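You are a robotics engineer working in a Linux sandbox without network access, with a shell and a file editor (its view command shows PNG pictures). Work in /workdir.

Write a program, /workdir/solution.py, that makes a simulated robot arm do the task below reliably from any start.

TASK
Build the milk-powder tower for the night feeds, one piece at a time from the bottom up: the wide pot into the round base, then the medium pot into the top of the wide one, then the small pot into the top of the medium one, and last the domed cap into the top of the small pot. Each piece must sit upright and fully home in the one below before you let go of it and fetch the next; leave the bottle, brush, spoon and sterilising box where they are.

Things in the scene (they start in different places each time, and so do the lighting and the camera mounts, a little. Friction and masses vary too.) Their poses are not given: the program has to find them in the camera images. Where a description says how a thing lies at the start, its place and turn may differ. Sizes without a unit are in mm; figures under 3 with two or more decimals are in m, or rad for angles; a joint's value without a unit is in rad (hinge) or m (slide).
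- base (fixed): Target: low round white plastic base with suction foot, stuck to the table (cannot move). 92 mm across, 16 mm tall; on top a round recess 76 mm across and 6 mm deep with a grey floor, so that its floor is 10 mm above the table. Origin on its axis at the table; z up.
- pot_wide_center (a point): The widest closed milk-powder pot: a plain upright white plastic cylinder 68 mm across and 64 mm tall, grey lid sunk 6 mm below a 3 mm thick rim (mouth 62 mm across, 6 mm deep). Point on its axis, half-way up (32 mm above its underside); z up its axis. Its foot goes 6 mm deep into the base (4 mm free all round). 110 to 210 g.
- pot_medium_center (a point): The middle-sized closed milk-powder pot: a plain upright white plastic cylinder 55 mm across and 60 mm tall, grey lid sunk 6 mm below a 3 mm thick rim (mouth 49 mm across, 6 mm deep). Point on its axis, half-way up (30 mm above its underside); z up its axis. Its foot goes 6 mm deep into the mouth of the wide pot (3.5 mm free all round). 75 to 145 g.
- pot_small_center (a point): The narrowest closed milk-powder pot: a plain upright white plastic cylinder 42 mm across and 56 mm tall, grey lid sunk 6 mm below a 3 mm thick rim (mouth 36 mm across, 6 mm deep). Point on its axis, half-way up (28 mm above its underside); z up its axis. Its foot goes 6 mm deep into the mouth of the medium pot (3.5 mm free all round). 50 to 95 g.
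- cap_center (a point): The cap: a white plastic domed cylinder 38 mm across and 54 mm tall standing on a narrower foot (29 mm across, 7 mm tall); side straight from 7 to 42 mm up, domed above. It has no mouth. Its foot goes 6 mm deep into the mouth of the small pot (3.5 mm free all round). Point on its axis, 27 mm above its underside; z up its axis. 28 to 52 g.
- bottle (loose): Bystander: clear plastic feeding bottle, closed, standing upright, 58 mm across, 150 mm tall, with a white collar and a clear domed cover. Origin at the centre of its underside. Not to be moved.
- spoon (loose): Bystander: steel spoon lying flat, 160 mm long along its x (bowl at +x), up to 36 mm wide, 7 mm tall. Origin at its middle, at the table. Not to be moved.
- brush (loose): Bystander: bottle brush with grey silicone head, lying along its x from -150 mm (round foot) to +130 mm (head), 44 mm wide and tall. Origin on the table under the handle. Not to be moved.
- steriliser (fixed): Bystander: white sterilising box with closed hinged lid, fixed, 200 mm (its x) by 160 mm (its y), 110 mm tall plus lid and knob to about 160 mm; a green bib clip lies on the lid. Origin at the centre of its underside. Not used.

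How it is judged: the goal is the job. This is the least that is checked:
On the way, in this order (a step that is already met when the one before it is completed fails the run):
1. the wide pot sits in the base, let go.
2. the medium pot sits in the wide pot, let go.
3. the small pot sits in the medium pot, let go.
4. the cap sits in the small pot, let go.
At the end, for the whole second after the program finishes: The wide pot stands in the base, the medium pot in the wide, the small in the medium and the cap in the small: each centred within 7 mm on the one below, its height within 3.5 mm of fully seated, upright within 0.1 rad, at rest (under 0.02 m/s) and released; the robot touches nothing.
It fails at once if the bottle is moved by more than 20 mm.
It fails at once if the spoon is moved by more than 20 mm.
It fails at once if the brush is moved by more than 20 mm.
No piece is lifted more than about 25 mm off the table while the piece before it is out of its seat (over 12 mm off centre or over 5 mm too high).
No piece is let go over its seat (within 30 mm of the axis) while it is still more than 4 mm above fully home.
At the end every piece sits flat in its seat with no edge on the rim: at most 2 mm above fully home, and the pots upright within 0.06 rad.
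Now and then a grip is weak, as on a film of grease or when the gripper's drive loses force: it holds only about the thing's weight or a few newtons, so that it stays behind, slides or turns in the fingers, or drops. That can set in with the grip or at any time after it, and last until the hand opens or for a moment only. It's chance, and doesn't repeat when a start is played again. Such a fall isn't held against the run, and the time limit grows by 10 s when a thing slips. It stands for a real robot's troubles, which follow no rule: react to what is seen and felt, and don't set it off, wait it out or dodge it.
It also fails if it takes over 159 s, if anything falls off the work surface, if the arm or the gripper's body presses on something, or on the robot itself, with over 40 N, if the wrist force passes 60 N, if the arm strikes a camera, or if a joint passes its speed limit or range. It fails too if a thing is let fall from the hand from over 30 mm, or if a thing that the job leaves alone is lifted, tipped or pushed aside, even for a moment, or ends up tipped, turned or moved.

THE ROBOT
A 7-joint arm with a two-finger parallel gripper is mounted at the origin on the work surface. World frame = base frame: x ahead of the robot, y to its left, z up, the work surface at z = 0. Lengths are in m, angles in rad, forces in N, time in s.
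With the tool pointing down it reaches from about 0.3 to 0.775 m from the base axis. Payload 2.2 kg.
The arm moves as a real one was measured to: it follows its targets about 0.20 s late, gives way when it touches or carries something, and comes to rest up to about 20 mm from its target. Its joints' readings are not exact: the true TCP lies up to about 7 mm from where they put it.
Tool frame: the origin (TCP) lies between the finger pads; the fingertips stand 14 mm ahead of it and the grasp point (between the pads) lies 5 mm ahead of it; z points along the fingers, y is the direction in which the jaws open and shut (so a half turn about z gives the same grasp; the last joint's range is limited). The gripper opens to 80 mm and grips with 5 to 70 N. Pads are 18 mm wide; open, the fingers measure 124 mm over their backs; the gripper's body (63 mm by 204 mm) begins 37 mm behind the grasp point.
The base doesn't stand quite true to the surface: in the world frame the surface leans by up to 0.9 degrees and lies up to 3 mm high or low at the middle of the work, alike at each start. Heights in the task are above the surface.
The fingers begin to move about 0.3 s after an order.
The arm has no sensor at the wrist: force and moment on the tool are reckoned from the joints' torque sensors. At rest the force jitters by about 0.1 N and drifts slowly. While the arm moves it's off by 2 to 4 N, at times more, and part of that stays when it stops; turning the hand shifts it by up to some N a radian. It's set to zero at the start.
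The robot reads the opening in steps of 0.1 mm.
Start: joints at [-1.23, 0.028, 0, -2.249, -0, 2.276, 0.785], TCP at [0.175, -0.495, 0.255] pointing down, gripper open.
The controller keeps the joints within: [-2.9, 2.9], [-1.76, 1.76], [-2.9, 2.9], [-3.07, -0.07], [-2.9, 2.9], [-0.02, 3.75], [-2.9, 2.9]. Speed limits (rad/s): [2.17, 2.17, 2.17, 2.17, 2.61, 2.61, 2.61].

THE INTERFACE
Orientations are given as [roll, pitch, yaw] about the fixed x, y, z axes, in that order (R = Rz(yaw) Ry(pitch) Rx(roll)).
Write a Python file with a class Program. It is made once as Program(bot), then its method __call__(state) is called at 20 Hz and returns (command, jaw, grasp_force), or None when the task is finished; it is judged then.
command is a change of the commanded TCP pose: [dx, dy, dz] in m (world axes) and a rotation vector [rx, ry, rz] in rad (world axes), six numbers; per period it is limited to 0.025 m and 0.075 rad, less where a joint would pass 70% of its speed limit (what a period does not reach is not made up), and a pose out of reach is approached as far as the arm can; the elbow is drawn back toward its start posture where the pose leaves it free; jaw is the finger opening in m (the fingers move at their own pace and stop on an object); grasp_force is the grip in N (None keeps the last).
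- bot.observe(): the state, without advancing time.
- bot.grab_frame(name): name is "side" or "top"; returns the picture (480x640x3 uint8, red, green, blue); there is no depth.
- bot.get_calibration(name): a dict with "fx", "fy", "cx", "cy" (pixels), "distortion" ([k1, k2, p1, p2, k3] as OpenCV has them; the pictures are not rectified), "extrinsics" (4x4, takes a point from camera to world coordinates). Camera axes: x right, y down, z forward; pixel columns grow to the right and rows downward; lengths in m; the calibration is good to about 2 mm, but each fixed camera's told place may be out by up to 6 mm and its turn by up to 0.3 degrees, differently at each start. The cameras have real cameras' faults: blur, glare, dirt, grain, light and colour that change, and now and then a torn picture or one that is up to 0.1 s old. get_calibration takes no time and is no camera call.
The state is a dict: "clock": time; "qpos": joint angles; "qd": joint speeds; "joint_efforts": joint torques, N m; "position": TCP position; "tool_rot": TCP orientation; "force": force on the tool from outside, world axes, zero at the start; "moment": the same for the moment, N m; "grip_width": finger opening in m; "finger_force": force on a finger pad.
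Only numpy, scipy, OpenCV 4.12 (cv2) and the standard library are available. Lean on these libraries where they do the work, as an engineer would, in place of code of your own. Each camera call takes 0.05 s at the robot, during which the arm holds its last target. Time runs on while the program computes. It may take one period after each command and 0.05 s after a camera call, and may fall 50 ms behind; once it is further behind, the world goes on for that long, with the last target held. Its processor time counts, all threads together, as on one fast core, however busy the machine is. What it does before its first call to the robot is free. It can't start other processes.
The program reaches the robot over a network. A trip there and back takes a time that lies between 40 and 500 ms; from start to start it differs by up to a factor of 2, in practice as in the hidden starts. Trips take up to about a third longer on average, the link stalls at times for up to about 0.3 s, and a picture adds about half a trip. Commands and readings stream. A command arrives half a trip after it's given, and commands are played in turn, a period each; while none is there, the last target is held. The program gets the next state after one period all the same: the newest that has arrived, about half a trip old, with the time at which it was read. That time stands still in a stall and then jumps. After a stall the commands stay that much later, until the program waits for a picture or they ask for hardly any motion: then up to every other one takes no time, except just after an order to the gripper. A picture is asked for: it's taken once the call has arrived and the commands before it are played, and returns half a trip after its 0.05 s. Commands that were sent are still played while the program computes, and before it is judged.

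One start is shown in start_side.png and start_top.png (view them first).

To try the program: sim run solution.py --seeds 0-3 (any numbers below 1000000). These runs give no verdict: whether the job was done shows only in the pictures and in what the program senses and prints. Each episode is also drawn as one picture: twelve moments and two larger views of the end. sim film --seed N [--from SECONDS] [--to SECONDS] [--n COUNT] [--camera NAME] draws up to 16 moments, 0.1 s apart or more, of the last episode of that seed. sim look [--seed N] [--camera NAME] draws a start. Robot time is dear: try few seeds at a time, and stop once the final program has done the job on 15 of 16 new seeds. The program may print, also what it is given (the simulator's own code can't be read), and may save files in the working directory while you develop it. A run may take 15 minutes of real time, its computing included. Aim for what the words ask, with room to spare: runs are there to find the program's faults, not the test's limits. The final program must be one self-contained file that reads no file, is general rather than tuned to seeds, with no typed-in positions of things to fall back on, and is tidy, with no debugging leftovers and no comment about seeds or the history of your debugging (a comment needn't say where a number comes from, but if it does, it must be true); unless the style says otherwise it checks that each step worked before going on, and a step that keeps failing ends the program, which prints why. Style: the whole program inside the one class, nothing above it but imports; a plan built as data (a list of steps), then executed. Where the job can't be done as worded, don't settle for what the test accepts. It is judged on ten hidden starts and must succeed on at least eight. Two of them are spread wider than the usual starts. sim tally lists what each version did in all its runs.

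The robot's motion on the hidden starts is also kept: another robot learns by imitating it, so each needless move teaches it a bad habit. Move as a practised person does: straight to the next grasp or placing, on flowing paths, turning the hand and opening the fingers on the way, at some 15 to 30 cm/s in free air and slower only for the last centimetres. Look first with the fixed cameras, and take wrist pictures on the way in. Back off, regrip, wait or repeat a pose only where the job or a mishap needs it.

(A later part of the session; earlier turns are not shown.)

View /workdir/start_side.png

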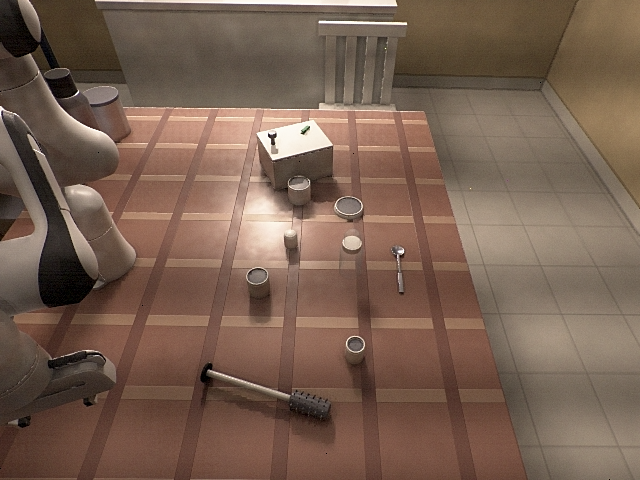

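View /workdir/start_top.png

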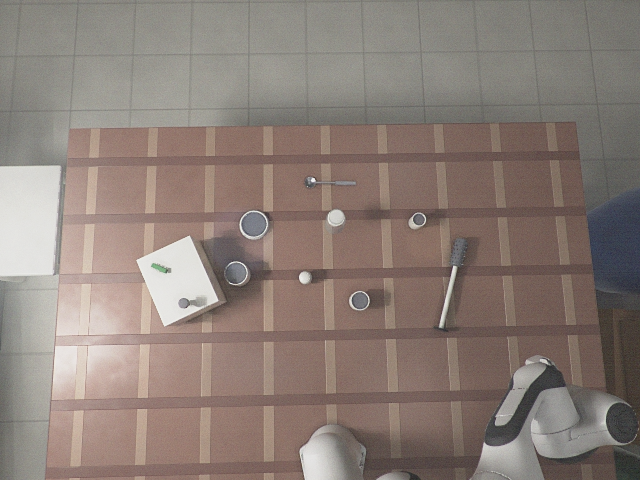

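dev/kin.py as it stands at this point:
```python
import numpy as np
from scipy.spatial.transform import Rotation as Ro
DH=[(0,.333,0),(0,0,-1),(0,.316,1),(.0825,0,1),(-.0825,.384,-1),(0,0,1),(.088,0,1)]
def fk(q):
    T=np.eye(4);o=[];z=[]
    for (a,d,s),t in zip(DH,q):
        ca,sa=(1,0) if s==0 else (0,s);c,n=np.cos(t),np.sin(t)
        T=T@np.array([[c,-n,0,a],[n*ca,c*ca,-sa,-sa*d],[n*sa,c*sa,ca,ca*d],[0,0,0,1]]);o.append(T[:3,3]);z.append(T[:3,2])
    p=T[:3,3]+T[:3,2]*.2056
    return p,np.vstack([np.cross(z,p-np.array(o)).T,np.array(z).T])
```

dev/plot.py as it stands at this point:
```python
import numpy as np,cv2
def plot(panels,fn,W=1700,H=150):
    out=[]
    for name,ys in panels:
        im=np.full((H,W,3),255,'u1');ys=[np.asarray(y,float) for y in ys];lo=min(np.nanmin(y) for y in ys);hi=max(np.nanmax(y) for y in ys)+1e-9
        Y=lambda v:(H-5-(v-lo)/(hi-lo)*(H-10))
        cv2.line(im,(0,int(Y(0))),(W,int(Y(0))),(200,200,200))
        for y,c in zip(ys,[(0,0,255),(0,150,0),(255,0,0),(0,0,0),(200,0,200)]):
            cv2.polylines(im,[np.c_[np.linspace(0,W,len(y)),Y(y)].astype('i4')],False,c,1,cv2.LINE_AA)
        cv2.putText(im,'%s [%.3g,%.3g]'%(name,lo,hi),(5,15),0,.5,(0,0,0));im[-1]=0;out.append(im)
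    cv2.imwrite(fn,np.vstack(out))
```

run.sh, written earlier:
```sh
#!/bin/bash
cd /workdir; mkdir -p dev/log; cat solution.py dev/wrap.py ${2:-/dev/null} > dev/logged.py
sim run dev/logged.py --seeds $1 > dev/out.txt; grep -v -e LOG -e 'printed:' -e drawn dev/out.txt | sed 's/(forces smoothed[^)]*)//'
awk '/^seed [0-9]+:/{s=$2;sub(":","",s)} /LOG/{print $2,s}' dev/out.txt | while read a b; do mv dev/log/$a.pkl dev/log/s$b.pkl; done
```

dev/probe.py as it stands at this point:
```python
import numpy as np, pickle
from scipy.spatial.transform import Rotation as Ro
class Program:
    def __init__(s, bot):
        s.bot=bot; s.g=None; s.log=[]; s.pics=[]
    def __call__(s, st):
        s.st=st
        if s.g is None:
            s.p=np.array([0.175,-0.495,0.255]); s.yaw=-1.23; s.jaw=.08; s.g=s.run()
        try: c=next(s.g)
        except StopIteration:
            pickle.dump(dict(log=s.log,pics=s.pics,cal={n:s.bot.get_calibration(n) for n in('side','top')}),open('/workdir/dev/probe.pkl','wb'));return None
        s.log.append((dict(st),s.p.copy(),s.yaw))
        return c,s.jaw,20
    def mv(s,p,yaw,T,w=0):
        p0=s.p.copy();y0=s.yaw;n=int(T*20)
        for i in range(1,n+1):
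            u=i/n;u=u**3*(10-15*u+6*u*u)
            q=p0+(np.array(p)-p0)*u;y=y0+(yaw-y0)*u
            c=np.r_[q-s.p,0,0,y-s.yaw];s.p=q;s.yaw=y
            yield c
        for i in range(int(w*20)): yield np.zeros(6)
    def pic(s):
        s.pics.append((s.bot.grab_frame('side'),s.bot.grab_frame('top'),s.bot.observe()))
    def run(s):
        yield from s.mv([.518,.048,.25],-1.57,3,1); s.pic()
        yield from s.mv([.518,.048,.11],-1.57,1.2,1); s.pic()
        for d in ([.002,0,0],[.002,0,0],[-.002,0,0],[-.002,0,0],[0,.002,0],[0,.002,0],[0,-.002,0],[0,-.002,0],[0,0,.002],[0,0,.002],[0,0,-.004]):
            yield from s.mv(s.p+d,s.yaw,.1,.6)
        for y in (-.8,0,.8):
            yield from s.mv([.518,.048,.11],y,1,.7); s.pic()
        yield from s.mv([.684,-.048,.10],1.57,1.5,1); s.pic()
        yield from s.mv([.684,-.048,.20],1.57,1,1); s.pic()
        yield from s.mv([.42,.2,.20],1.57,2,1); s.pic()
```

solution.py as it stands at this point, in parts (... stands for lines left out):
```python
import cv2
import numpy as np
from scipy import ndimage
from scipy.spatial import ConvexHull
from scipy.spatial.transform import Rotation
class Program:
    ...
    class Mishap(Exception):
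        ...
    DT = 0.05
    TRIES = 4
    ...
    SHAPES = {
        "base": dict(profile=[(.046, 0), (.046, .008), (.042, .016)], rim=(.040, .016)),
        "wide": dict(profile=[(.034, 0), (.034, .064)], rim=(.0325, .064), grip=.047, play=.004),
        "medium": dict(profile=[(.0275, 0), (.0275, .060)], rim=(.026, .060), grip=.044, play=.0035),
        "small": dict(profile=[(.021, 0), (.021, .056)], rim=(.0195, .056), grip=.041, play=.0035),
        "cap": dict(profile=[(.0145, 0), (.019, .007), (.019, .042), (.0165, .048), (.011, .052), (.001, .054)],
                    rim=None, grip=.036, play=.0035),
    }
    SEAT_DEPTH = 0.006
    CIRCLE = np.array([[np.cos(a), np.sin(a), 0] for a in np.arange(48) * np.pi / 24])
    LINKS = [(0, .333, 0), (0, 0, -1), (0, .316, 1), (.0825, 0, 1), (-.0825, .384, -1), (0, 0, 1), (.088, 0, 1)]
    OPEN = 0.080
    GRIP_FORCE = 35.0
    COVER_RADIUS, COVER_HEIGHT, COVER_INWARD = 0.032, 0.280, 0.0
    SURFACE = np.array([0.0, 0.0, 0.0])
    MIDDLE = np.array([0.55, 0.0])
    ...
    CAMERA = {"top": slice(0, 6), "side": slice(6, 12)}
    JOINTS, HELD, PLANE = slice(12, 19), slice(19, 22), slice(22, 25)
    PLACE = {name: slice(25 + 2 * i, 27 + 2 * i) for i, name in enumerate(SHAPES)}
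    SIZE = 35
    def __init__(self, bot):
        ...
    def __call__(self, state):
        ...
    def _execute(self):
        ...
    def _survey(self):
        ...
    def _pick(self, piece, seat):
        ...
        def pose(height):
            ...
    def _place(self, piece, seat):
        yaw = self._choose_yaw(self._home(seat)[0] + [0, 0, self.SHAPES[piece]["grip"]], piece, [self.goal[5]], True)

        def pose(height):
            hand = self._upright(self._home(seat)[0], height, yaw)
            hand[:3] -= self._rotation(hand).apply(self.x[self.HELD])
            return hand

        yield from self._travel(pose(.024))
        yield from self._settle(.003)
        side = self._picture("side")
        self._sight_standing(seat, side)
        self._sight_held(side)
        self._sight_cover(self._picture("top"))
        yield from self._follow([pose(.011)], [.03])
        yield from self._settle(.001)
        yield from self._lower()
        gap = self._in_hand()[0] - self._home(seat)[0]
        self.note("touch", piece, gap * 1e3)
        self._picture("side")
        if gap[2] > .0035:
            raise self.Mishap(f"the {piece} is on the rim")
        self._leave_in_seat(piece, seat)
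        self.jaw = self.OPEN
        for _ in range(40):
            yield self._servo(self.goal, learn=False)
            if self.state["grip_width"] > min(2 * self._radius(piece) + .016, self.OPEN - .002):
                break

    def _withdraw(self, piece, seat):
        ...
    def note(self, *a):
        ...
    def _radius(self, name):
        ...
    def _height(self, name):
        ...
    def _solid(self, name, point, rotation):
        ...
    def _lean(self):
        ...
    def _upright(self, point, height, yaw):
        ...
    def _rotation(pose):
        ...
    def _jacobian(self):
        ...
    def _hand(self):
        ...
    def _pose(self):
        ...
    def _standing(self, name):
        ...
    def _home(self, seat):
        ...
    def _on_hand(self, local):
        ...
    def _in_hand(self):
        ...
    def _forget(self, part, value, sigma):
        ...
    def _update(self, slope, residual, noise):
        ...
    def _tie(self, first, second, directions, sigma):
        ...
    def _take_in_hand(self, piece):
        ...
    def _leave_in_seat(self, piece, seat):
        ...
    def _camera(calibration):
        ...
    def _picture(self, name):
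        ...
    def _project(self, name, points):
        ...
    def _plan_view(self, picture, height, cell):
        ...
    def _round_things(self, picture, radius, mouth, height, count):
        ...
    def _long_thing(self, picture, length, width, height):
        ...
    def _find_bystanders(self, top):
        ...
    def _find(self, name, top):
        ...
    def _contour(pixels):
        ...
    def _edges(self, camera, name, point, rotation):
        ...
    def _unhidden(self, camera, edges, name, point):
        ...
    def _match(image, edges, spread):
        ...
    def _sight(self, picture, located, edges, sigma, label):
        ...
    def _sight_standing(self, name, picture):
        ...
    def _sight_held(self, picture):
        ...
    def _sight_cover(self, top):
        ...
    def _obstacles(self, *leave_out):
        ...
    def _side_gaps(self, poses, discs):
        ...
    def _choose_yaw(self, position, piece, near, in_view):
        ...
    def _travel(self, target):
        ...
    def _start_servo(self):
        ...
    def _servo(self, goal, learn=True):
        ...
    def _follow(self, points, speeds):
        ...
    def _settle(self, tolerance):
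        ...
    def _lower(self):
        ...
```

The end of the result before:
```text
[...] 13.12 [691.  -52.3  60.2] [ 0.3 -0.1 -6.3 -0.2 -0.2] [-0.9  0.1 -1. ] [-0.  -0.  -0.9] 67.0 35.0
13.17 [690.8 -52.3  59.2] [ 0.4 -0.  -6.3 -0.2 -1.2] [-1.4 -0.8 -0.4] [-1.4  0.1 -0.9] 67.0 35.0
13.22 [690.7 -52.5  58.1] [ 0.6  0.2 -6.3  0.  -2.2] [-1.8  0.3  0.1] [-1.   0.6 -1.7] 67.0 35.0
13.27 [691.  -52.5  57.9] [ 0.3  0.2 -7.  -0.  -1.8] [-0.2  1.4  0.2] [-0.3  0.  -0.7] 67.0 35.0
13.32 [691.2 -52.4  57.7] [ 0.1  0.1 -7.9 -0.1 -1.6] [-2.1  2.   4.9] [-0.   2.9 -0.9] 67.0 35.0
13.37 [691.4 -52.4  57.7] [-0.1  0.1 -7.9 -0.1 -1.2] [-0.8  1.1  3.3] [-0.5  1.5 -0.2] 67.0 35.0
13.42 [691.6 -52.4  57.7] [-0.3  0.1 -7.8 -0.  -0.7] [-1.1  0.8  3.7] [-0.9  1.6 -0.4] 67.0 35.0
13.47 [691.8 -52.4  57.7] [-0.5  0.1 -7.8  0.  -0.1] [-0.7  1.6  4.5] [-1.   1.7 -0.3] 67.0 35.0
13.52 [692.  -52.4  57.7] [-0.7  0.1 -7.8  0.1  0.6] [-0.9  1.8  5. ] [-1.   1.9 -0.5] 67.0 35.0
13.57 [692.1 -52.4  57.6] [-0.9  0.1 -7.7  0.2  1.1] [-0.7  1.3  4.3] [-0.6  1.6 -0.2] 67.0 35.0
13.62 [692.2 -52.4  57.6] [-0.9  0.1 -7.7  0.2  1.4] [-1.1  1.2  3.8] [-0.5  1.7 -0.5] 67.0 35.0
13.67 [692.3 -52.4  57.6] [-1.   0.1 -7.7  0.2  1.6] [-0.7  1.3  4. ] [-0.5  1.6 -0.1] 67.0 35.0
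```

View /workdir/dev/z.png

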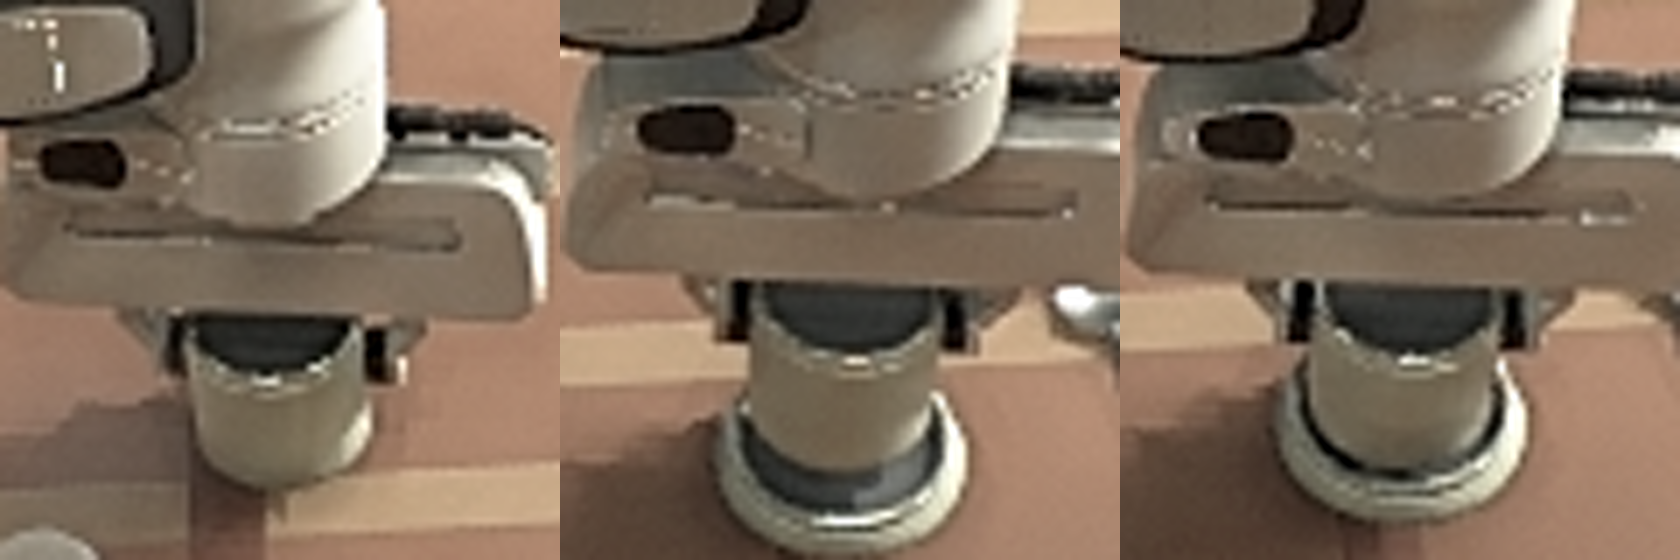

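```bash
cd /workdir; cp dev/log/s1.pkl dev/s1_first.pkl; sed -i 's/if gap\[2\] > .0035:/if gap[2] > self.LIM:/; s/^    TRIES = 4/    TRIES = 4\n    LIM = .0035/' solution.py; echo "Program.LIM=.009" > dev/x.py; dev/run.sh 2-6 dev/x.py; cd dev; for s in 2 3 4 5 6; do echo == $s; python3 show.py $s | grep -E "touch|held|cover|hidden|^\["; done; python3 show.py 2 >/dev/null
```

View /workdir/dev/z.png

```text
seed 2: ran (11.32 s, 0.24 s of it while the program computed)
  peaks : {'wrist_N': 50.15, 'joint_speed': 0.4}
    Stopped: the fingers missed the wide
seed 3: ran (48.27 s, 0.3 s of it while the program computed)
  peaks : {'wrist_N': 7.12, 'joint_speed': 0.53}
seed 4: ran (11.57 s, 0.23 s of it while the program computed)
  peaks : {'wrist_N': 41.85, 'joint_speed': 0.38}
    Stopped: the fingers missed the wide
seed 5: ran (41.03 s, 0.24 s of it while the program computed)
  peaks : {'wrist_N': 4.85, 'joint_speed': 0.46}
    Stopped: the cap slipped out of the fingers
seed 6: ran (51.48 s, 0.28 s of it while the program computed)
  peaks : {'wrist_N': 9.35, 'joint_speed': 0.31}
5 run
== 2
6.12 cover top [-1.   -2.55] [1.44 1.12] 0.71 63
9.77 cover top [-0.26  0.06] [0.51 0.51] 0.60 62
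[ 2.07  0.14  2.41 -0.23 -1.   -2.44  3.67  2.56 -0.62  1.05 -2.12 -0.19  0.24 -0.48  0.23  2.69  0.07 -0.52  0.    0.    0.    0.    0.26  5.8   0.35]
== 3
3.48 cover top [ 1.15 -0.33] [1.43 1.17] 0.63 64
5.52 cover top [-0.22 -0.05] [0.51 0.51] 0.64 62
9.16 held side [-1.33  1.29] [0.8  0.59] 0.66 65
9.36 cover top [-0.01 -0.05] [0.57 0.56] 0.60 63
11.55 touch wide [0.21 0.37 0.92]
15.03 cover top [-0.28 -0.49] [0.5  0.49] 0.68 59
15.03 hidden wide top
17.62 held side [-0.34 -0.87] [0.36 0.38] 0.65 55
17.82 cover top [-0.13  0.19] [0.43 0.45] 0.61 67
20.97 touch medium [ 0.78 -0.18  0.17]
25.90 cover top [-0.15 -0.26] [0.45 0.46] 0.65 59
30.84 held side [-0.15 -1.73] [0.35 0.46] 0.61 40
31.04 cover top [0.08 0.57] [0.42 0.44] 0.59 71
33.34 touch small [3.26 0.51 0.81]
37.29 cover top [ 0.01 -0.26] [0.4  0.41] 0.67 58
37.29 hidden small top
38.12 hidden small side
40.48 held side [-0.46 -0.46] [0.37 0.46] 0.73 24
40.67 cover top [-0.05  0.35] [0.42 0.44] 0.59 74
44.38 touch cap [ 3.25 -0.04  0.16]
[-0.17 -3.24  3.15 -0.05  0.24  0.63  1.07  3.   -0.39 -2.83  0.12 -0.89  0.67  2.55 -0.5  -1.34  4.38 -5.5   0.    0.22 -0.15 35.38 -0.64  9.14 -0.69]
== 4
6.47 cover top [0.26 0.93] [1.53 1.16] 0.72 61
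9.99 cover top [-0.    0.12] [0.51 0.52] 0.72 59
[-0.41  0.82 -2.04  0.79  0.45 -0.24 -1.43 -2.71  0.29 -0.75  0.01  1.61  0.24  0.55  0.15 -0.89 -0.06  0.15 -0.    0.    0.    0.   -0.54  6.97  8.28]
== 5
4.21 cover top [0.18 0.73] [1.43 1.06] 0.68 63
6.03 cover top [-0.04  0.14] [0.51 0.52] 0.66 61
8.62 held side [-0.57 -0.03] [0.76 0.38] 0.51 69
8.79 cover top [-0.23  0.14] [0.49 0.48] 0.70 62
11.29 touch wide [ 0.68 -0.09  0.36]
14.68 cover top [ 0.04 -0.02] [0.49 0.48] 0.71 57
14.68 hidden wide top
17.77 held side [-0.22 -0.13] [0.37 0.44] 0.63 38
17.94 cover top [-0.07  0.15] [0.43 0.45] 0.69 65
21.04 touch medium [ 1.03 -0.3  -0.48]
25.57 cover top [ 0.04 -0.26] [0.6  0.61] 0.63 62
29.72 held side [-0.14 -1.53] [0.37 0.55] 0.52 33
29.89 cover top [-0.21  0.17] [0.43 0.45] 0.62 68
34.29 touch small [-2.43  0.55 -2.91]
38.08 cover top [-0.06  0.08] [0.41 0.42] 0.69 57
38.08 hidden small top
[-0.94  0.69 -2.59 -0.29 -0.49 -2.46 -1.31  3.3   1.65 -0.76 -0.74  1.61 -0.09  1.05 -0.93 -3.23  1.69 -2.14 -0.02  0.19  0.   36.36 -0.03  9.59  8.02]
== 6
3.87 cover top [-0.3   0.62] [1.43 1.08] 0.66 64
5.62 cover top [-0.42 -0.  ] [0.5  0.52] 0.68 62
9.45 held side [-0.92 -0.98] [0.55 0.55] 0.66 45
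9.61 cover top [ 0.1  -1.21] [0.59 0.55] 0.70 62
11.81 touch wide [ 0.31 -0.62  3.04]
15.69 cover top [-0.09 -0.35] [0.44 0.45] 0.70 59
16.36 hidden wide side
18.99 held side [-1.18 -0.3 ] [0.4  0.37] 0.63 36
19.15 cover top [ 0.2  -0.44] [0.47 0.46] 0.70 65
22.55 touch medium [1.06 0.31 0.15]
26.77 cover top [-0.3  -0.26] [0.46 0.46] 0.72 58
27.52 hidden medium side
30.49 held side [-0.27 -0.38] [0.4  0.42] 0.71 31
30.65 cover top [ 0.24 -0.1 ] [0.44 0.45] 0.65 69
34.35 touch small [0.78 0.54 0.32]
38.33 cover top [-0.13 -0.03] [0.4  0.42] 0.68 62
43.17 held side [-0.39  0.71] [0.41 0.42] 0.64 22
43.33 cover top [-0.1   0.03] [0.43 0.45] 0.64 73
47.73 touch cap [ 1.89  0.88 -0.3 ]
[ 0.78 -3.49  3.88  0.99  3.    0.78  1.02  2.23  0.84  1.41 -1.04 -0.78  0.82  2.48  4.23 -3.62  5.71 -6.45  0.05 -0.83 -0.11 37.72 -0.45  9.59 -0.52]
```

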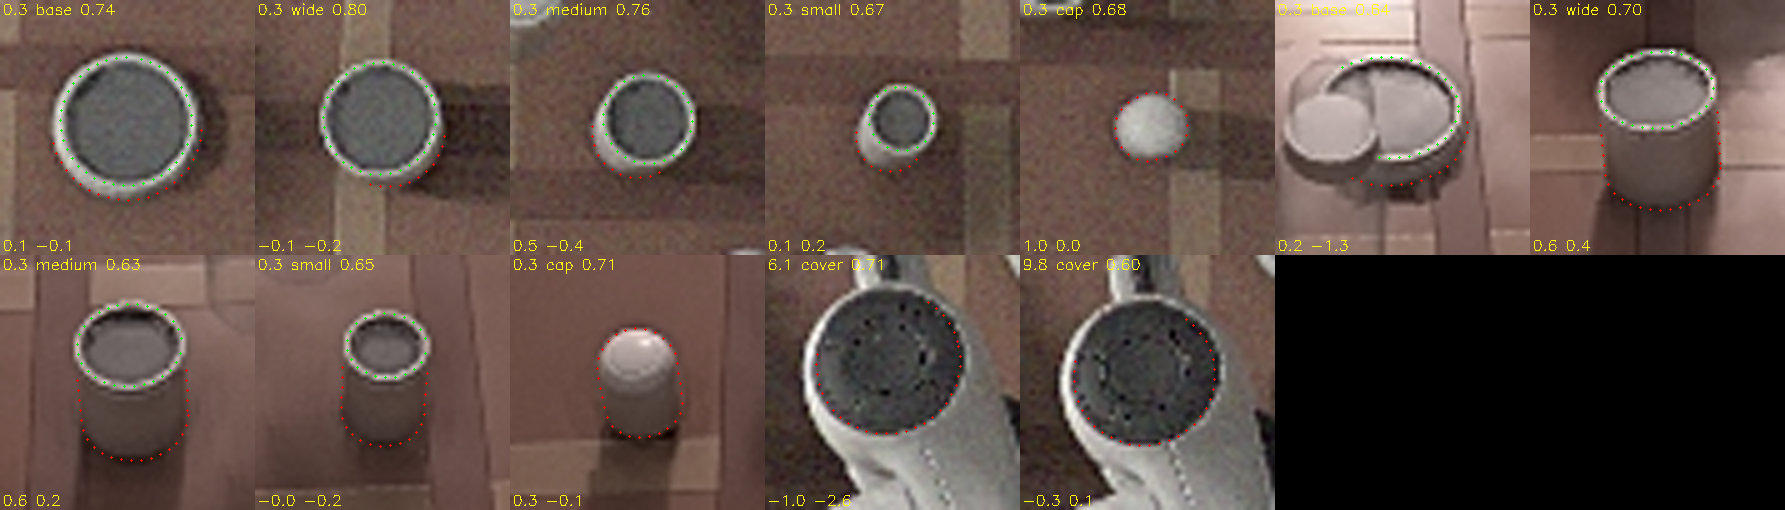

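```bash
cd /workdir/dev; mkdir -p log1; cp log/*.pkl log1/; cat > fric.py <<'E'
import pickle,numpy as np,sys,glob
sys.path.insert(0,'..')
from solution import Program as Pr
from kin import *
from scipy.optimize import least_squares
np.set_printoptions(precision=3,suppress=True,linewidth=200)
rows=[]
for fn in sys.argv[1:]:
    L=pickle.load(open(fn,'rb'))['L'];g=lambda k:np.array([l[k] for l in L])
    t=g('clock');Q=g('qpos');S=g('sent');F=g('force');P=g('position')
    # sent is relative to the initial measured pose; the controller's target began at the nominal start
    S=S+np.r_[np.array([.175,-.495,.255])-P[0],0,0,0]-np.r_[0,0,0,L[0]['pose'][3:5],0]
    for i in range(10,len(L)-3):
        if abs(t[i+2]-t[i-8]-.5)>.02 or abs(F[i,2])>3: continue
        v=(Q[i+1]-Q[i-1])*10;J=fk(Q[i])[1]
        if np.linalg.norm(J[:3]@v)>.12 or np.abs(v).max()>.4: continue
        Rm=Ro.from_euler('xyz',L[i]['tool_rot'])
        e=[np.r_[S[i-k,:3]-P[i],(Pr._rotation(S[i-k])*Rm.inv()).as_rotvec()] for k in (2,3,4,5,6)]
        rows.append((J,np.array(e),v,Q[i],L[i]['held'] is not None))
J=np.array([r[0] for r in rows]);E=np.array([r[1] for r in rows]);V=np.array([r[2] for r in rows]);Q=np.array([r[3] for r in rows]);print(len(J))
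Jp=np.linalg.pinv(J)
for k in range(5):
  e=E[:,k];eq=np.einsum('nij,nj->ni',Jp,e);a=np.einsum('nji,nj->ni',J[:,:3],e[:,:3]);b=np.einsum('nji,nj->ni',J[:,3:],e[:,3:])
  JV=np.einsum('nij,nj->ni',J,V);av=np.einsum('nji,nj->ni',J[:,:3],JV[:,:3]);bv=np.einsum('nji,nj->ni',J[:,3:],JV[:,3:])
  for j in (1,3,5):
    m=np.abs(V[:,j])>.015
    X0=np.c_[np.sign(V[:,j]),np.ones(len(V)),V[:,j]][m];X=np.c_[X0,a[m,j],b[m,j],av[m,j],bv[m,j]];y=eq[m,j]
    o=[]
    for A in (X0,X):
        w=np.linalg.lstsq(A,y,rcond=None)[0];o+=[w,'%.4f'%np.std(y-A@w)]
    print(k+2,'q%d'%(j+1),m.sum(),*o)
pickle.dump((J,E,V,Q),open('fr.pkl','wb'))
E
python3 fric.py log1/s{1,3,5,6}.pkl
```

```text
1198
2 q2 737 [ 0.028 -0.025  0.23 ] 0.0140 [ 0.014  0.007  0.182  3.341  0.258 -0.328 -0.039] 0.0088
2 q4 532 [0.014 0.003 0.221] 0.0131 [ 0.017  0.002  0.193 -0.145 -0.106 -0.456  0.018] 0.0107
2 q6 652 [ 0.03  -0.016  0.182] 0.0111 [  0.014  -0.001   0.232 -12.3     1.001   2.578  -0.32 ] 0.0063
3 q2 737 [ 0.023 -0.02   0.198] 0.0102 [ 0.014  0.005  0.161  2.808  0.294 -0.205 -0.044] 0.0072
3 q4 532 [0.014 0.003 0.201] 0.0108 [ 0.017  0.006  0.174 -0.52  -0.202 -0.388  0.04 ] 0.0083
3 q6 652 [ 0.027 -0.012  0.145] 0.0092 [  0.013  -0.003   0.201 -10.827   1.035   2.191  -0.284] 0.0053
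4 q2 737 [ 0.018 -0.015  0.162] 0.0075 [ 0.014  0.003  0.141  2.023  0.32  -0.103 -0.043] 0.0061
4 q4 532 [0.013 0.003 0.182] 0.0092 [ 0.016  0.007  0.155 -0.22  -0.296 -0.42   0.054] 0.0068
4 q6 652 [ 0.023 -0.008  0.104] 0.0081 [ 0.011 -0.005  0.169 -9.429  1.113  1.899 -0.253] 0.0044
5 q2 737 [ 0.014 -0.011  0.123] 0.0061 [ 0.013  0.001  0.124  1.274  0.335 -0.087 -0.039] 0.0055
5 q4 532 [0.013 0.003 0.163] 0.0085 [ 0.013  0.002  0.129  1.259 -0.375 -0.492  0.056] 0.0060
5 q6 652 [ 0.02  -0.005  0.059] 0.0080 [ 0.008 -0.006  0.139 -8.727  1.214  1.806 -0.227] 0.0038
6 q2 737 [ 0.011 -0.007  0.08 ] 0.0064 [ 0.012  0.002  0.105  1.033  0.361 -0.152 -0.037] 0.0056
6 q4 532 [0.013 0.003 0.143] 0.0081 [ 0.012 -0.002  0.097  2.452 -0.435 -0.412  0.05 ] 0.0056
6 q6 652 [ 0.017 -0.002  0.01 ] 0.0086 [ 0.006 -0.006  0.109 -8.722  1.3    1.815 -0.2  ] 0.0038
```

```bash
cd /workdir/dev; cat > fr2.py <<'E'
import pickle,numpy as np,cv2
from scipy.optimize import least_squares
np.set_printoptions(precision=3,suppress=True,linewidth=200)
J,E,V,Q=pickle.load(open('fr.pkl','rb'));Jp=np.linalg.pinv(J)
JV=np.einsum('nij,nj->ni',J,V)
ims=[]
for kx,kr in ((0,0),(400,15),(750,15)):
  for k in (0,1,2):
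    e=E[:,k];eq=np.einsum('nij,nj->ni',Jp,e)
    tau=eq*[40,30,50,25,35,25,10]+np.einsum('nji,nj->ni',J,e*([kx]*3+[kr]*3))
    if kx: tau-=V*[4,6,5,5,3,2,1]+np.einsum('nji,nj->ni',J,JV*([37]*3+[2]*3))
    o=[];row=[]
    for j in range(7):
        m=np.abs(V[:,j])>.015;A=np.c_[np.sign(V[:,j]),np.ones(len(V)),V[:,j]][m];w=np.linalg.lstsq(A,tau[m,j],rcond=None)[0];o.append((w,np.std(tau[m,j]-A@w)/w[0]))
        im=np.full((240,240,3),255,'u1');s=np.abs(tau[:,j]).max()
        for a,b in zip(V[:,j],tau[:,j]): cv2.circle(im,(int(120+a*400),int(120-b/s*120)),1,(0,0,0))
        im[120]=128;im[:,120]=128;row.append(im)
    print(kx,k,*['%s %.2f |'%x for x in o])
    if k==1: ims.append(np.hstack(row))
cv2.imwrite('z.png',np.vstack(ims))
E
python3 fr2.py
```

View /workdir/dev/z.png

```text
0 0 [ 0.017 -0.022  4.859] 21.61 | [ 0.84  -0.744  6.902] 0.50 | [-0.045  0.001  7.039] -8.90 | [0.343 0.068 5.525] 0.96 | [ 0.491 -0.608  6.549] 0.78 | [ 0.761 -0.39   4.548] 0.36 | [0.105 0.092 1.905] 1.20 |
0 1 [ 0.014 -0.019  4.471] 23.79 | [ 0.684 -0.586  5.939] 0.45 | [-0.039 -0.001  6.318] -9.95 | [0.339 0.075 5.024] 0.79 | [ 0.489 -0.562  5.143] 0.72 | [ 0.667 -0.296  3.615] 0.34 | [0.111 0.092 1.603] 0.93 |
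0 2 [ 0.013 -0.016  4.019] 23.81 | [ 0.541 -0.442  4.872] 0.41 | [-0.031 -0.003  5.511] -12.35 | [0.333 0.079 4.545] 0.69 | [ 0.485 -0.516  3.689] 0.68 | [ 0.579 -0.207  2.589] 0.35 | [0.114 0.089 1.34 ] 0.79 |
400 0 [ 0.304  0.064 -3.478] 2.58 | [ 2.675 -4.295  7.318] 0.62 | [0.041 0.208 3.038] 25.85 | [ 1.13   2.117 -2.769] 0.80 | [ 0.624 -0.744  3.328] 0.80 | [0.746 0.596 2.21 ] 0.36 | [0.26  0.13  1.409] 0.65 |
400 1 [ 0.271  0.078 -3.853] 2.34 | [ 2.074 -3.689  3.979] 0.60 | [-0.028  0.15   2.202] -30.33 | [ 0.99   2.125 -1.655] 0.60 | [ 0.634 -0.692  1.3  ] 0.72 | [0.709 0.621 1.65 ] 0.35 | [0.27  0.128 0.815] 0.43 |
400 2 [ 0.244  0.094 -4.364] 2.26 | [ 1.516 -3.118  0.134] 0.59 | [-0.077  0.104  1.184] -9.59 | [ 0.837  2.151 -0.296] 0.51 | [ 0.639 -0.641 -0.621] 0.66 | [0.676 0.642 1.079] 0.36 | [0.276 0.123 0.292] 0.34 |
750 0 [ 0.521  0.003 -5.02 ] 2.33 | [ 4.517 -7.377 19.228] 0.66 | [0.092 0.357 5.171] 19.63 | [ 2.035  3.423 -7.121] 1.05 | [ 0.637 -0.75   3.625] 0.83 | [0.525 1.39  0.641] 0.90 | [0.26  0.13  1.409] 0.65 |
750 1 [ 0.462  0.028 -5.352] 2.05 | [ 3.528 -6.38  13.773] 0.64 | [-0.036  0.253  4.178] -38.33 | [ 1.772  3.44  -4.6  ] 0.85 | [ 0.659 -0.701  1.309] 0.72 | [0.54  1.356 0.472] 0.80 | [0.27  0.128 0.815] 0.43 |
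750 2 [ 0.412  0.056 -5.877] 1.89 | [ 2.607 -5.435  7.467] 0.64 | [-0.128  0.172  2.927] -8.48 | [ 1.488  3.494 -1.647] 0.63 | [ 0.672 -0.653 -0.818] 0.65 | [0.556 1.318 0.361] 0.73 | [0.276 0.123 0.292] 0.34 |
```

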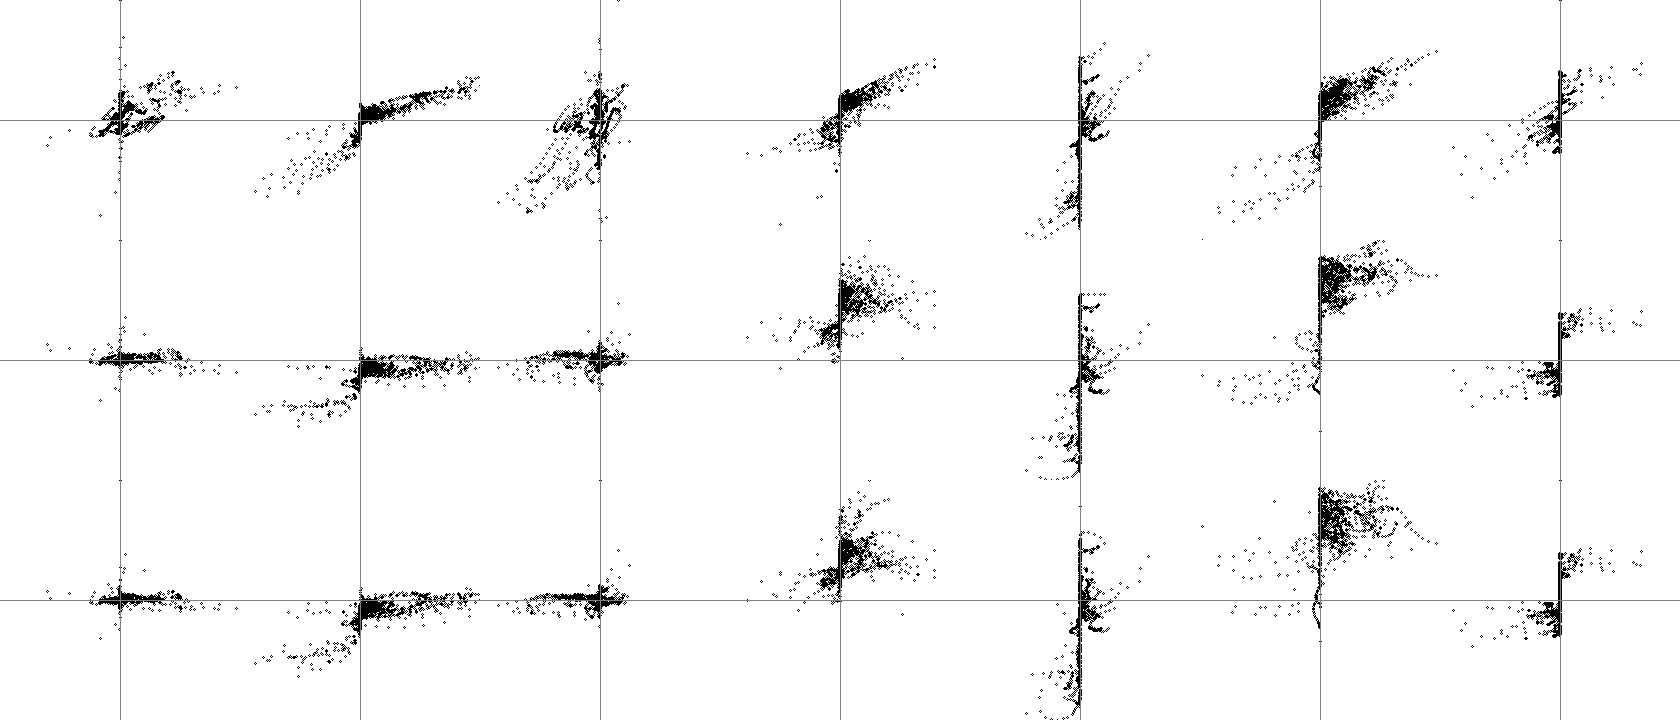

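```bash
cd /workdir; python3 - <<'E'
s=open('dev/probe.py').read()
s=s[:s.index('    def run(s):')].replace('probe.pkl','probe2.pkl').replace("s.log.append((dict(st),s.p.copy(),s.yaw))","s.log.append((dict(st),np.array(c)))")+'''    def run(s):
        for p,T in (([.42,0,.22],2.5),([.68,0,.22],1.5)):
            yield from s.mv(p,-1.57,T,2.5 if T>2 else .7)
            for ax,a in ((0,.0012),(2,.0012),(4,.004),(1,.0008)):
                for sg,n in ((1,12),(0,4),(-1,24),(0,4),(1,20),(0,4),(-1,8)):
                    for i in range(n):
                        c=np.zeros(6);c[ax]=sg*a;yield c
'''
open('dev/probe2.py','w').write(s)
E
sim run dev/probe2.py --seeds 2; cd dev; which gcc cc; cat > an3.py <<'E'
import pickle,numpy as np
from kin import *;from plot import plot
L=pickle.load(open('probe2.pkl','rb'))['log']
p=np.array([.175,-.495,.255]);R=Ro.from_euler('xyz',[np.pi,0,-1.23]);E=[];Q=[];EC=[];H=[]
for st,c in L:
    p=p+c[:3];R=Ro.from_rotvec(c[3:])*R;H.append((p,R));p_,R_=H[max(0,len(H)-5)]
    J=fk(st['qpos'])[1];e=np.r_[p_-st['position'],(R_*Ro.from_euler('xyz',st['tool_rot']).inv()).as_rotvec()]
    E.append(np.linalg.pinv(J)@e);Q.append(st['qpos']);EC.append(e)
E=np.array(E)[90:];Q=np.array(Q)[90:];EC=np.array(EC)[90:];V=np.gradient(Q,axis=0)*20
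plot([('q%d'%(j+1),[np.clip(E[:,j],-.05,.05),np.clip(V[:,j]*.3,-.05,.05)]) for j in (1,3,5,4)]+[('e',np.clip(EC[:,:3],-.02,.02).T),('r',np.clip(EC[:,3:5],-.06,.06).T)],'z.png',H=220)
E
python3 an3.py
```

View /workdir/dev/z.png

```text
seed 2: ran (38.95 s)
  peaks (forces smoothed over 0.04 s; joint_speed as a share of its limit): {'wrist_N': 0.95, 'joint_speed': 0.53}
seed 2 drawn, picture: /workdir/pics/film_32_2.png
1 run
which: no gcc in (/usr/local/sbin:/usr/local/bin:/usr/sbin:/usr/bin:/sbin:/bin)
which: no cc in (/usr/local/sbin:/usr/local/bin:/usr/sbin:/usr/bin:/sbin:/bin)
```

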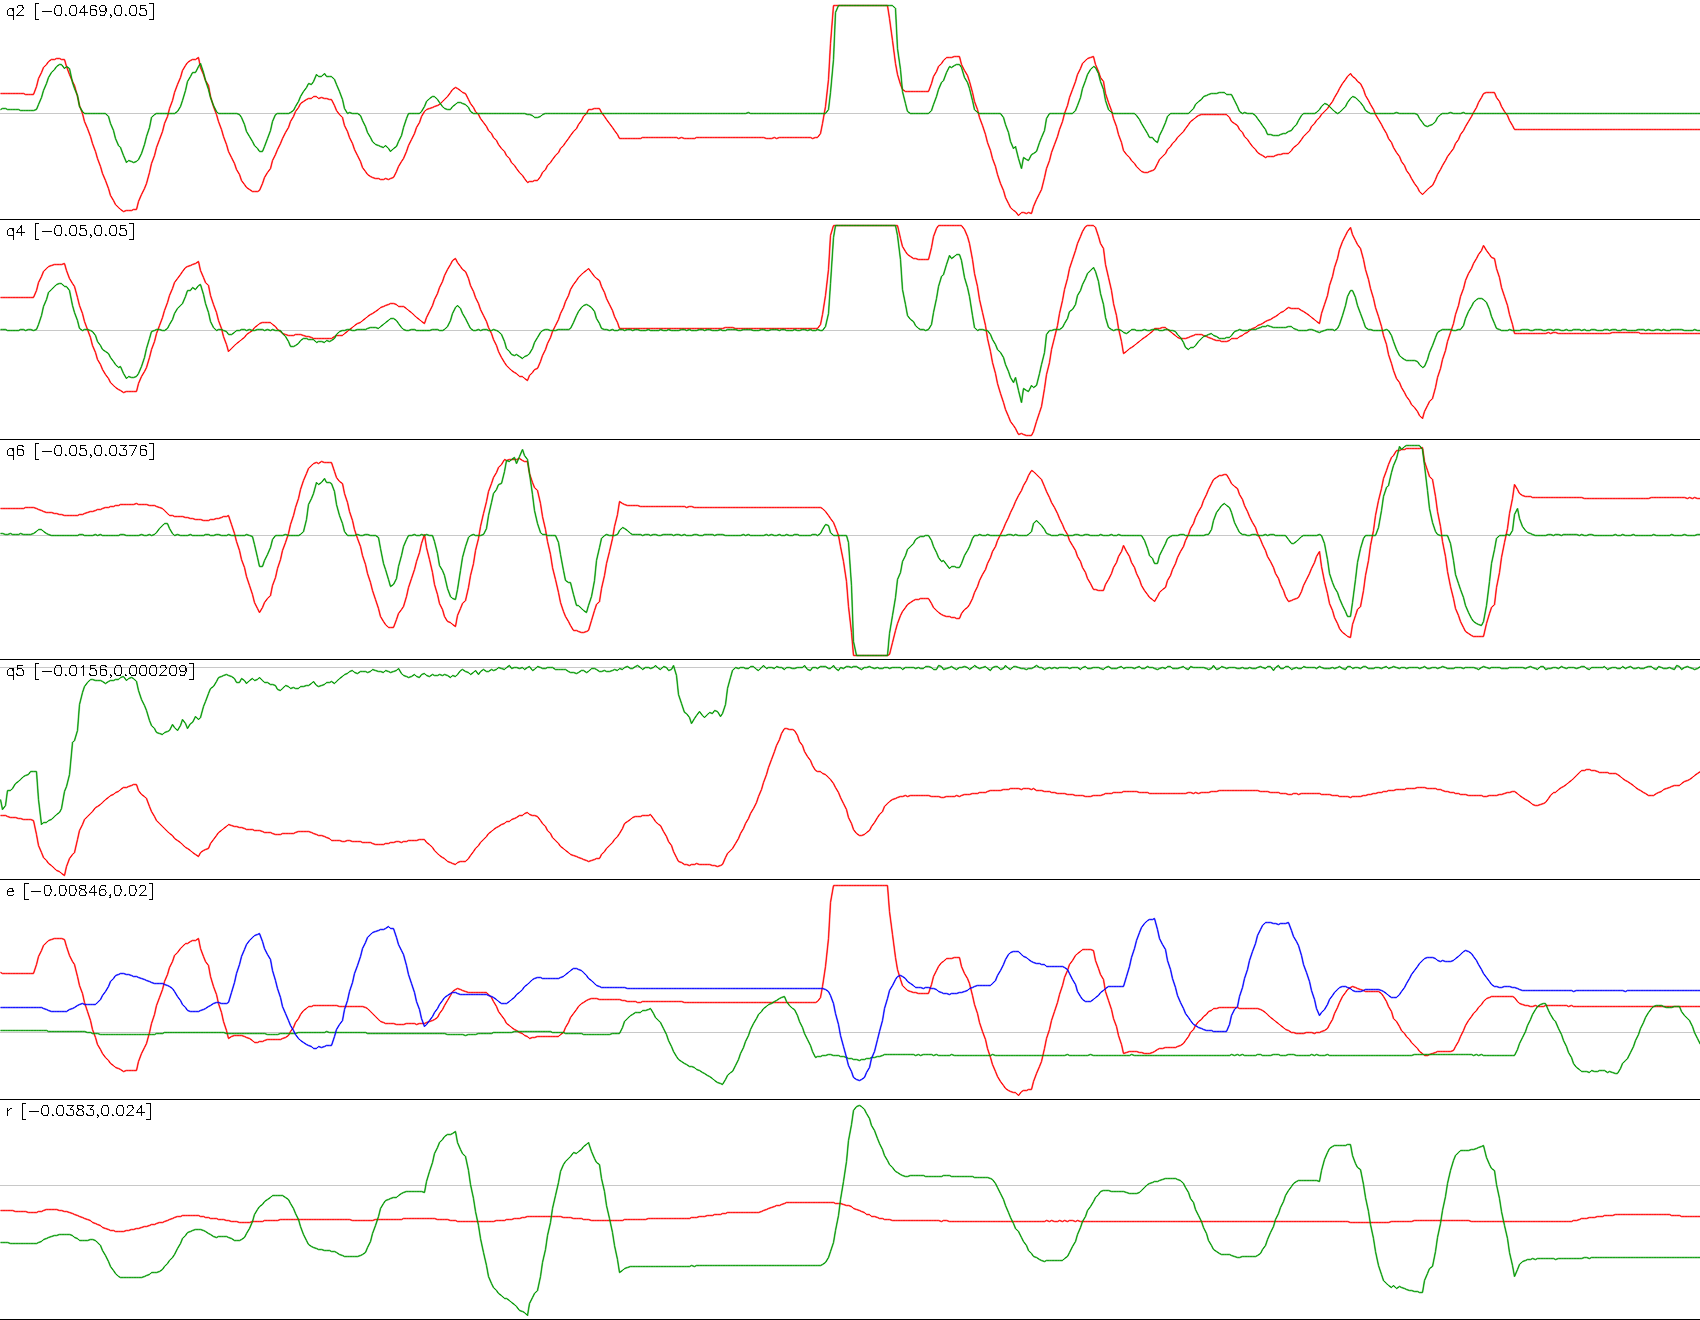

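```bash
cd /workdir/dev; cat > fr3.py <<'E'
import pickle,numpy as np,sys
from kin import *;from plot import plot
from scipy.optimize import least_squares
sys.path.insert(0,'..')
from solution import Program as Pr
np.set_printoptions(precision=3,suppress=True,linewidth=200)
def load(fn):
    d=pickle.load(open(fn,'rb'))
    if 'log' in d:
        p=np.array([.175,-.495,.255]);R=Ro.from_euler('xyz',[np.pi,0,-1.23]);H=[];ST=[]
        for st,c in d['log']:
            p=p+c[:3];R=Ro.from_rotvec(c[3:])*R;H.append((p,R));ST.append(st)
        return ST,H
def prep(ST,H,lag=2):
    Q=np.array([s['qpos'] for s in ST]);J=np.array([fk(q)[1] for q in Q]);QC=[]
    for i,s in enumerate(ST):
        p,R=H[max(0,i-lag)];e=np.r_[p-s['position'],(R*Ro.from_euler('xyz',s['tool_rot']).inv()).as_rotvec()];QC.append(Q[i]+np.linalg.pinv(J[i])@e)
    return Q,J,np.array(QC)
def sim(P,Q,J,QC):
    kq,dq,f,b=P[:,0:7],P[:,7:14],P[:,14:21],P[:,21:28];kx,kr,dx,dr,fz,tau=P[:,28:34].T
    q=np.tile(Q[0],(len(P),1));v=q*0;out=[];I=np.eye(7);qc=np.tile(QC[0],(len(P),1))
    for i in range(len(Q)):
        out.append(q);A=J[i,:3].T@J[i,:3];B=J[i,3:].T@J[i,3:]
        K=kq[:,:,None]*I+kx[:,None,None]*A+kr[:,None,None]*B;M=(1.5*A+.02*B+.1*I)/.05;D=dq[:,:,None]*I+dx[:,None,None]*A+dr[:,None,None]*B+K*.05+M
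        qc=qc+(QC[i]-qc)*tau[:,None]
        t=np.einsum('nij,nj->ni',K,qc-q)+b+fz[:,None]*J[i,2]+v@M
        for it in range(14):
            for j in range(7):
                r=t[:,j]-np.einsum('nj,nj->n',D[:,j],v)+D[:,j,j]*v[:,j];v[:,j]=(r-np.clip(r,-f[:,j],f[:,j]))/D[:,j,j]
        q=q+v*.05
    return np.array(out)
if __name__=='__main__':
    Q,J,QC=[a[100:] for a in prep(*load('probe2.pkl'),int(sys.argv[1]))]
    P0=np.r_[40,30,50,25,35,25,10,4,6,5,5,3,2,1,.8,1.5,.8,1,.5,.7,.2,np.zeros(7),400,15,37,2,-2,.7]
    free=np.array([1,3,5,8,10,12,14,15,16,17,19,22,24,26,29,30,31,32,33]);sc=np.maximum(np.abs(P0[free]),.5)
    def res(X):
        P=np.tile(P0,(len(X),1));P[:,free]+=X*sc;o=sim(P,Q,J,QC)-Q[:,None]
        e=np.einsum('tij,tnj->nti',J,o)[:,:,[0,1,2,4]]*[1,1,1,.2]*1e3
        return np.c_[e.reshape(len(X),-1),X*1.5]
    def jac(x):
        r=res(np.vstack([x,x+np.eye(len(x))*.01]));return ((r[1:]-r[0])/.01).T
    s=least_squares(lambda x:res(x[None])[0],np.zeros(len(free)),jac,max_nfev=25,loss='soft_l1');P=P0.copy();P[free]+=s.x*sc
    print(P[:28].reshape(4,7),P[28:],s.fun[:-len(free)].reshape(-1,4).std(0));np.save('P%s.npy'%sys.argv[1],P)
E
for k in 1 2 3; do OMP_NUM_THREADS=1 python3 fr3.py $k > o$k.txt & done; wait; cat o?.txt
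```

```text
[[40.    31.702 50.    19.891 35.    39.038 10.   ]
 [ 4.     8.86   5.     2.115  3.     1.793  1.   ]
 [ 0.786  0.751  1.409  0.684  0.5    0.801  0.2  ]
 [ 0.     0.176  0.    -0.166  0.    -0.097  0.   ]] [400.      8.041  30.156   1.731  -3.459   0.256] [1.661 0.717 0.929 0.378]
[[40.    38.414 50.    11.665 35.    46.566 10.   ]
 [ 4.     8.514  5.     0.338  3.     1.665  1.   ]
 [ 0.805  0.84   1.341  0.618  0.5    0.899  0.2  ]
 [ 0.     0.198  0.    -0.095  0.    -0.011  0.   ]] [400.      3.809  22.624   0.917  -3.47    0.285] [1.056 0.618 0.787 0.337]
[[40.    39.151 50.    13.833 35.    44.372 10.   ]
 [ 4.     7.663  5.     0.956  3.     1.293  1.   ]
 [ 0.832  0.933  1.355  0.657  0.5    0.918  0.2  ]
 [ 0.     0.249  0.    -0.153  0.    -0.057  0.   ]] [400.      7.93   15.824   1.284  -3.484   0.369] [0.652 0.572 0.732 0.322]
```

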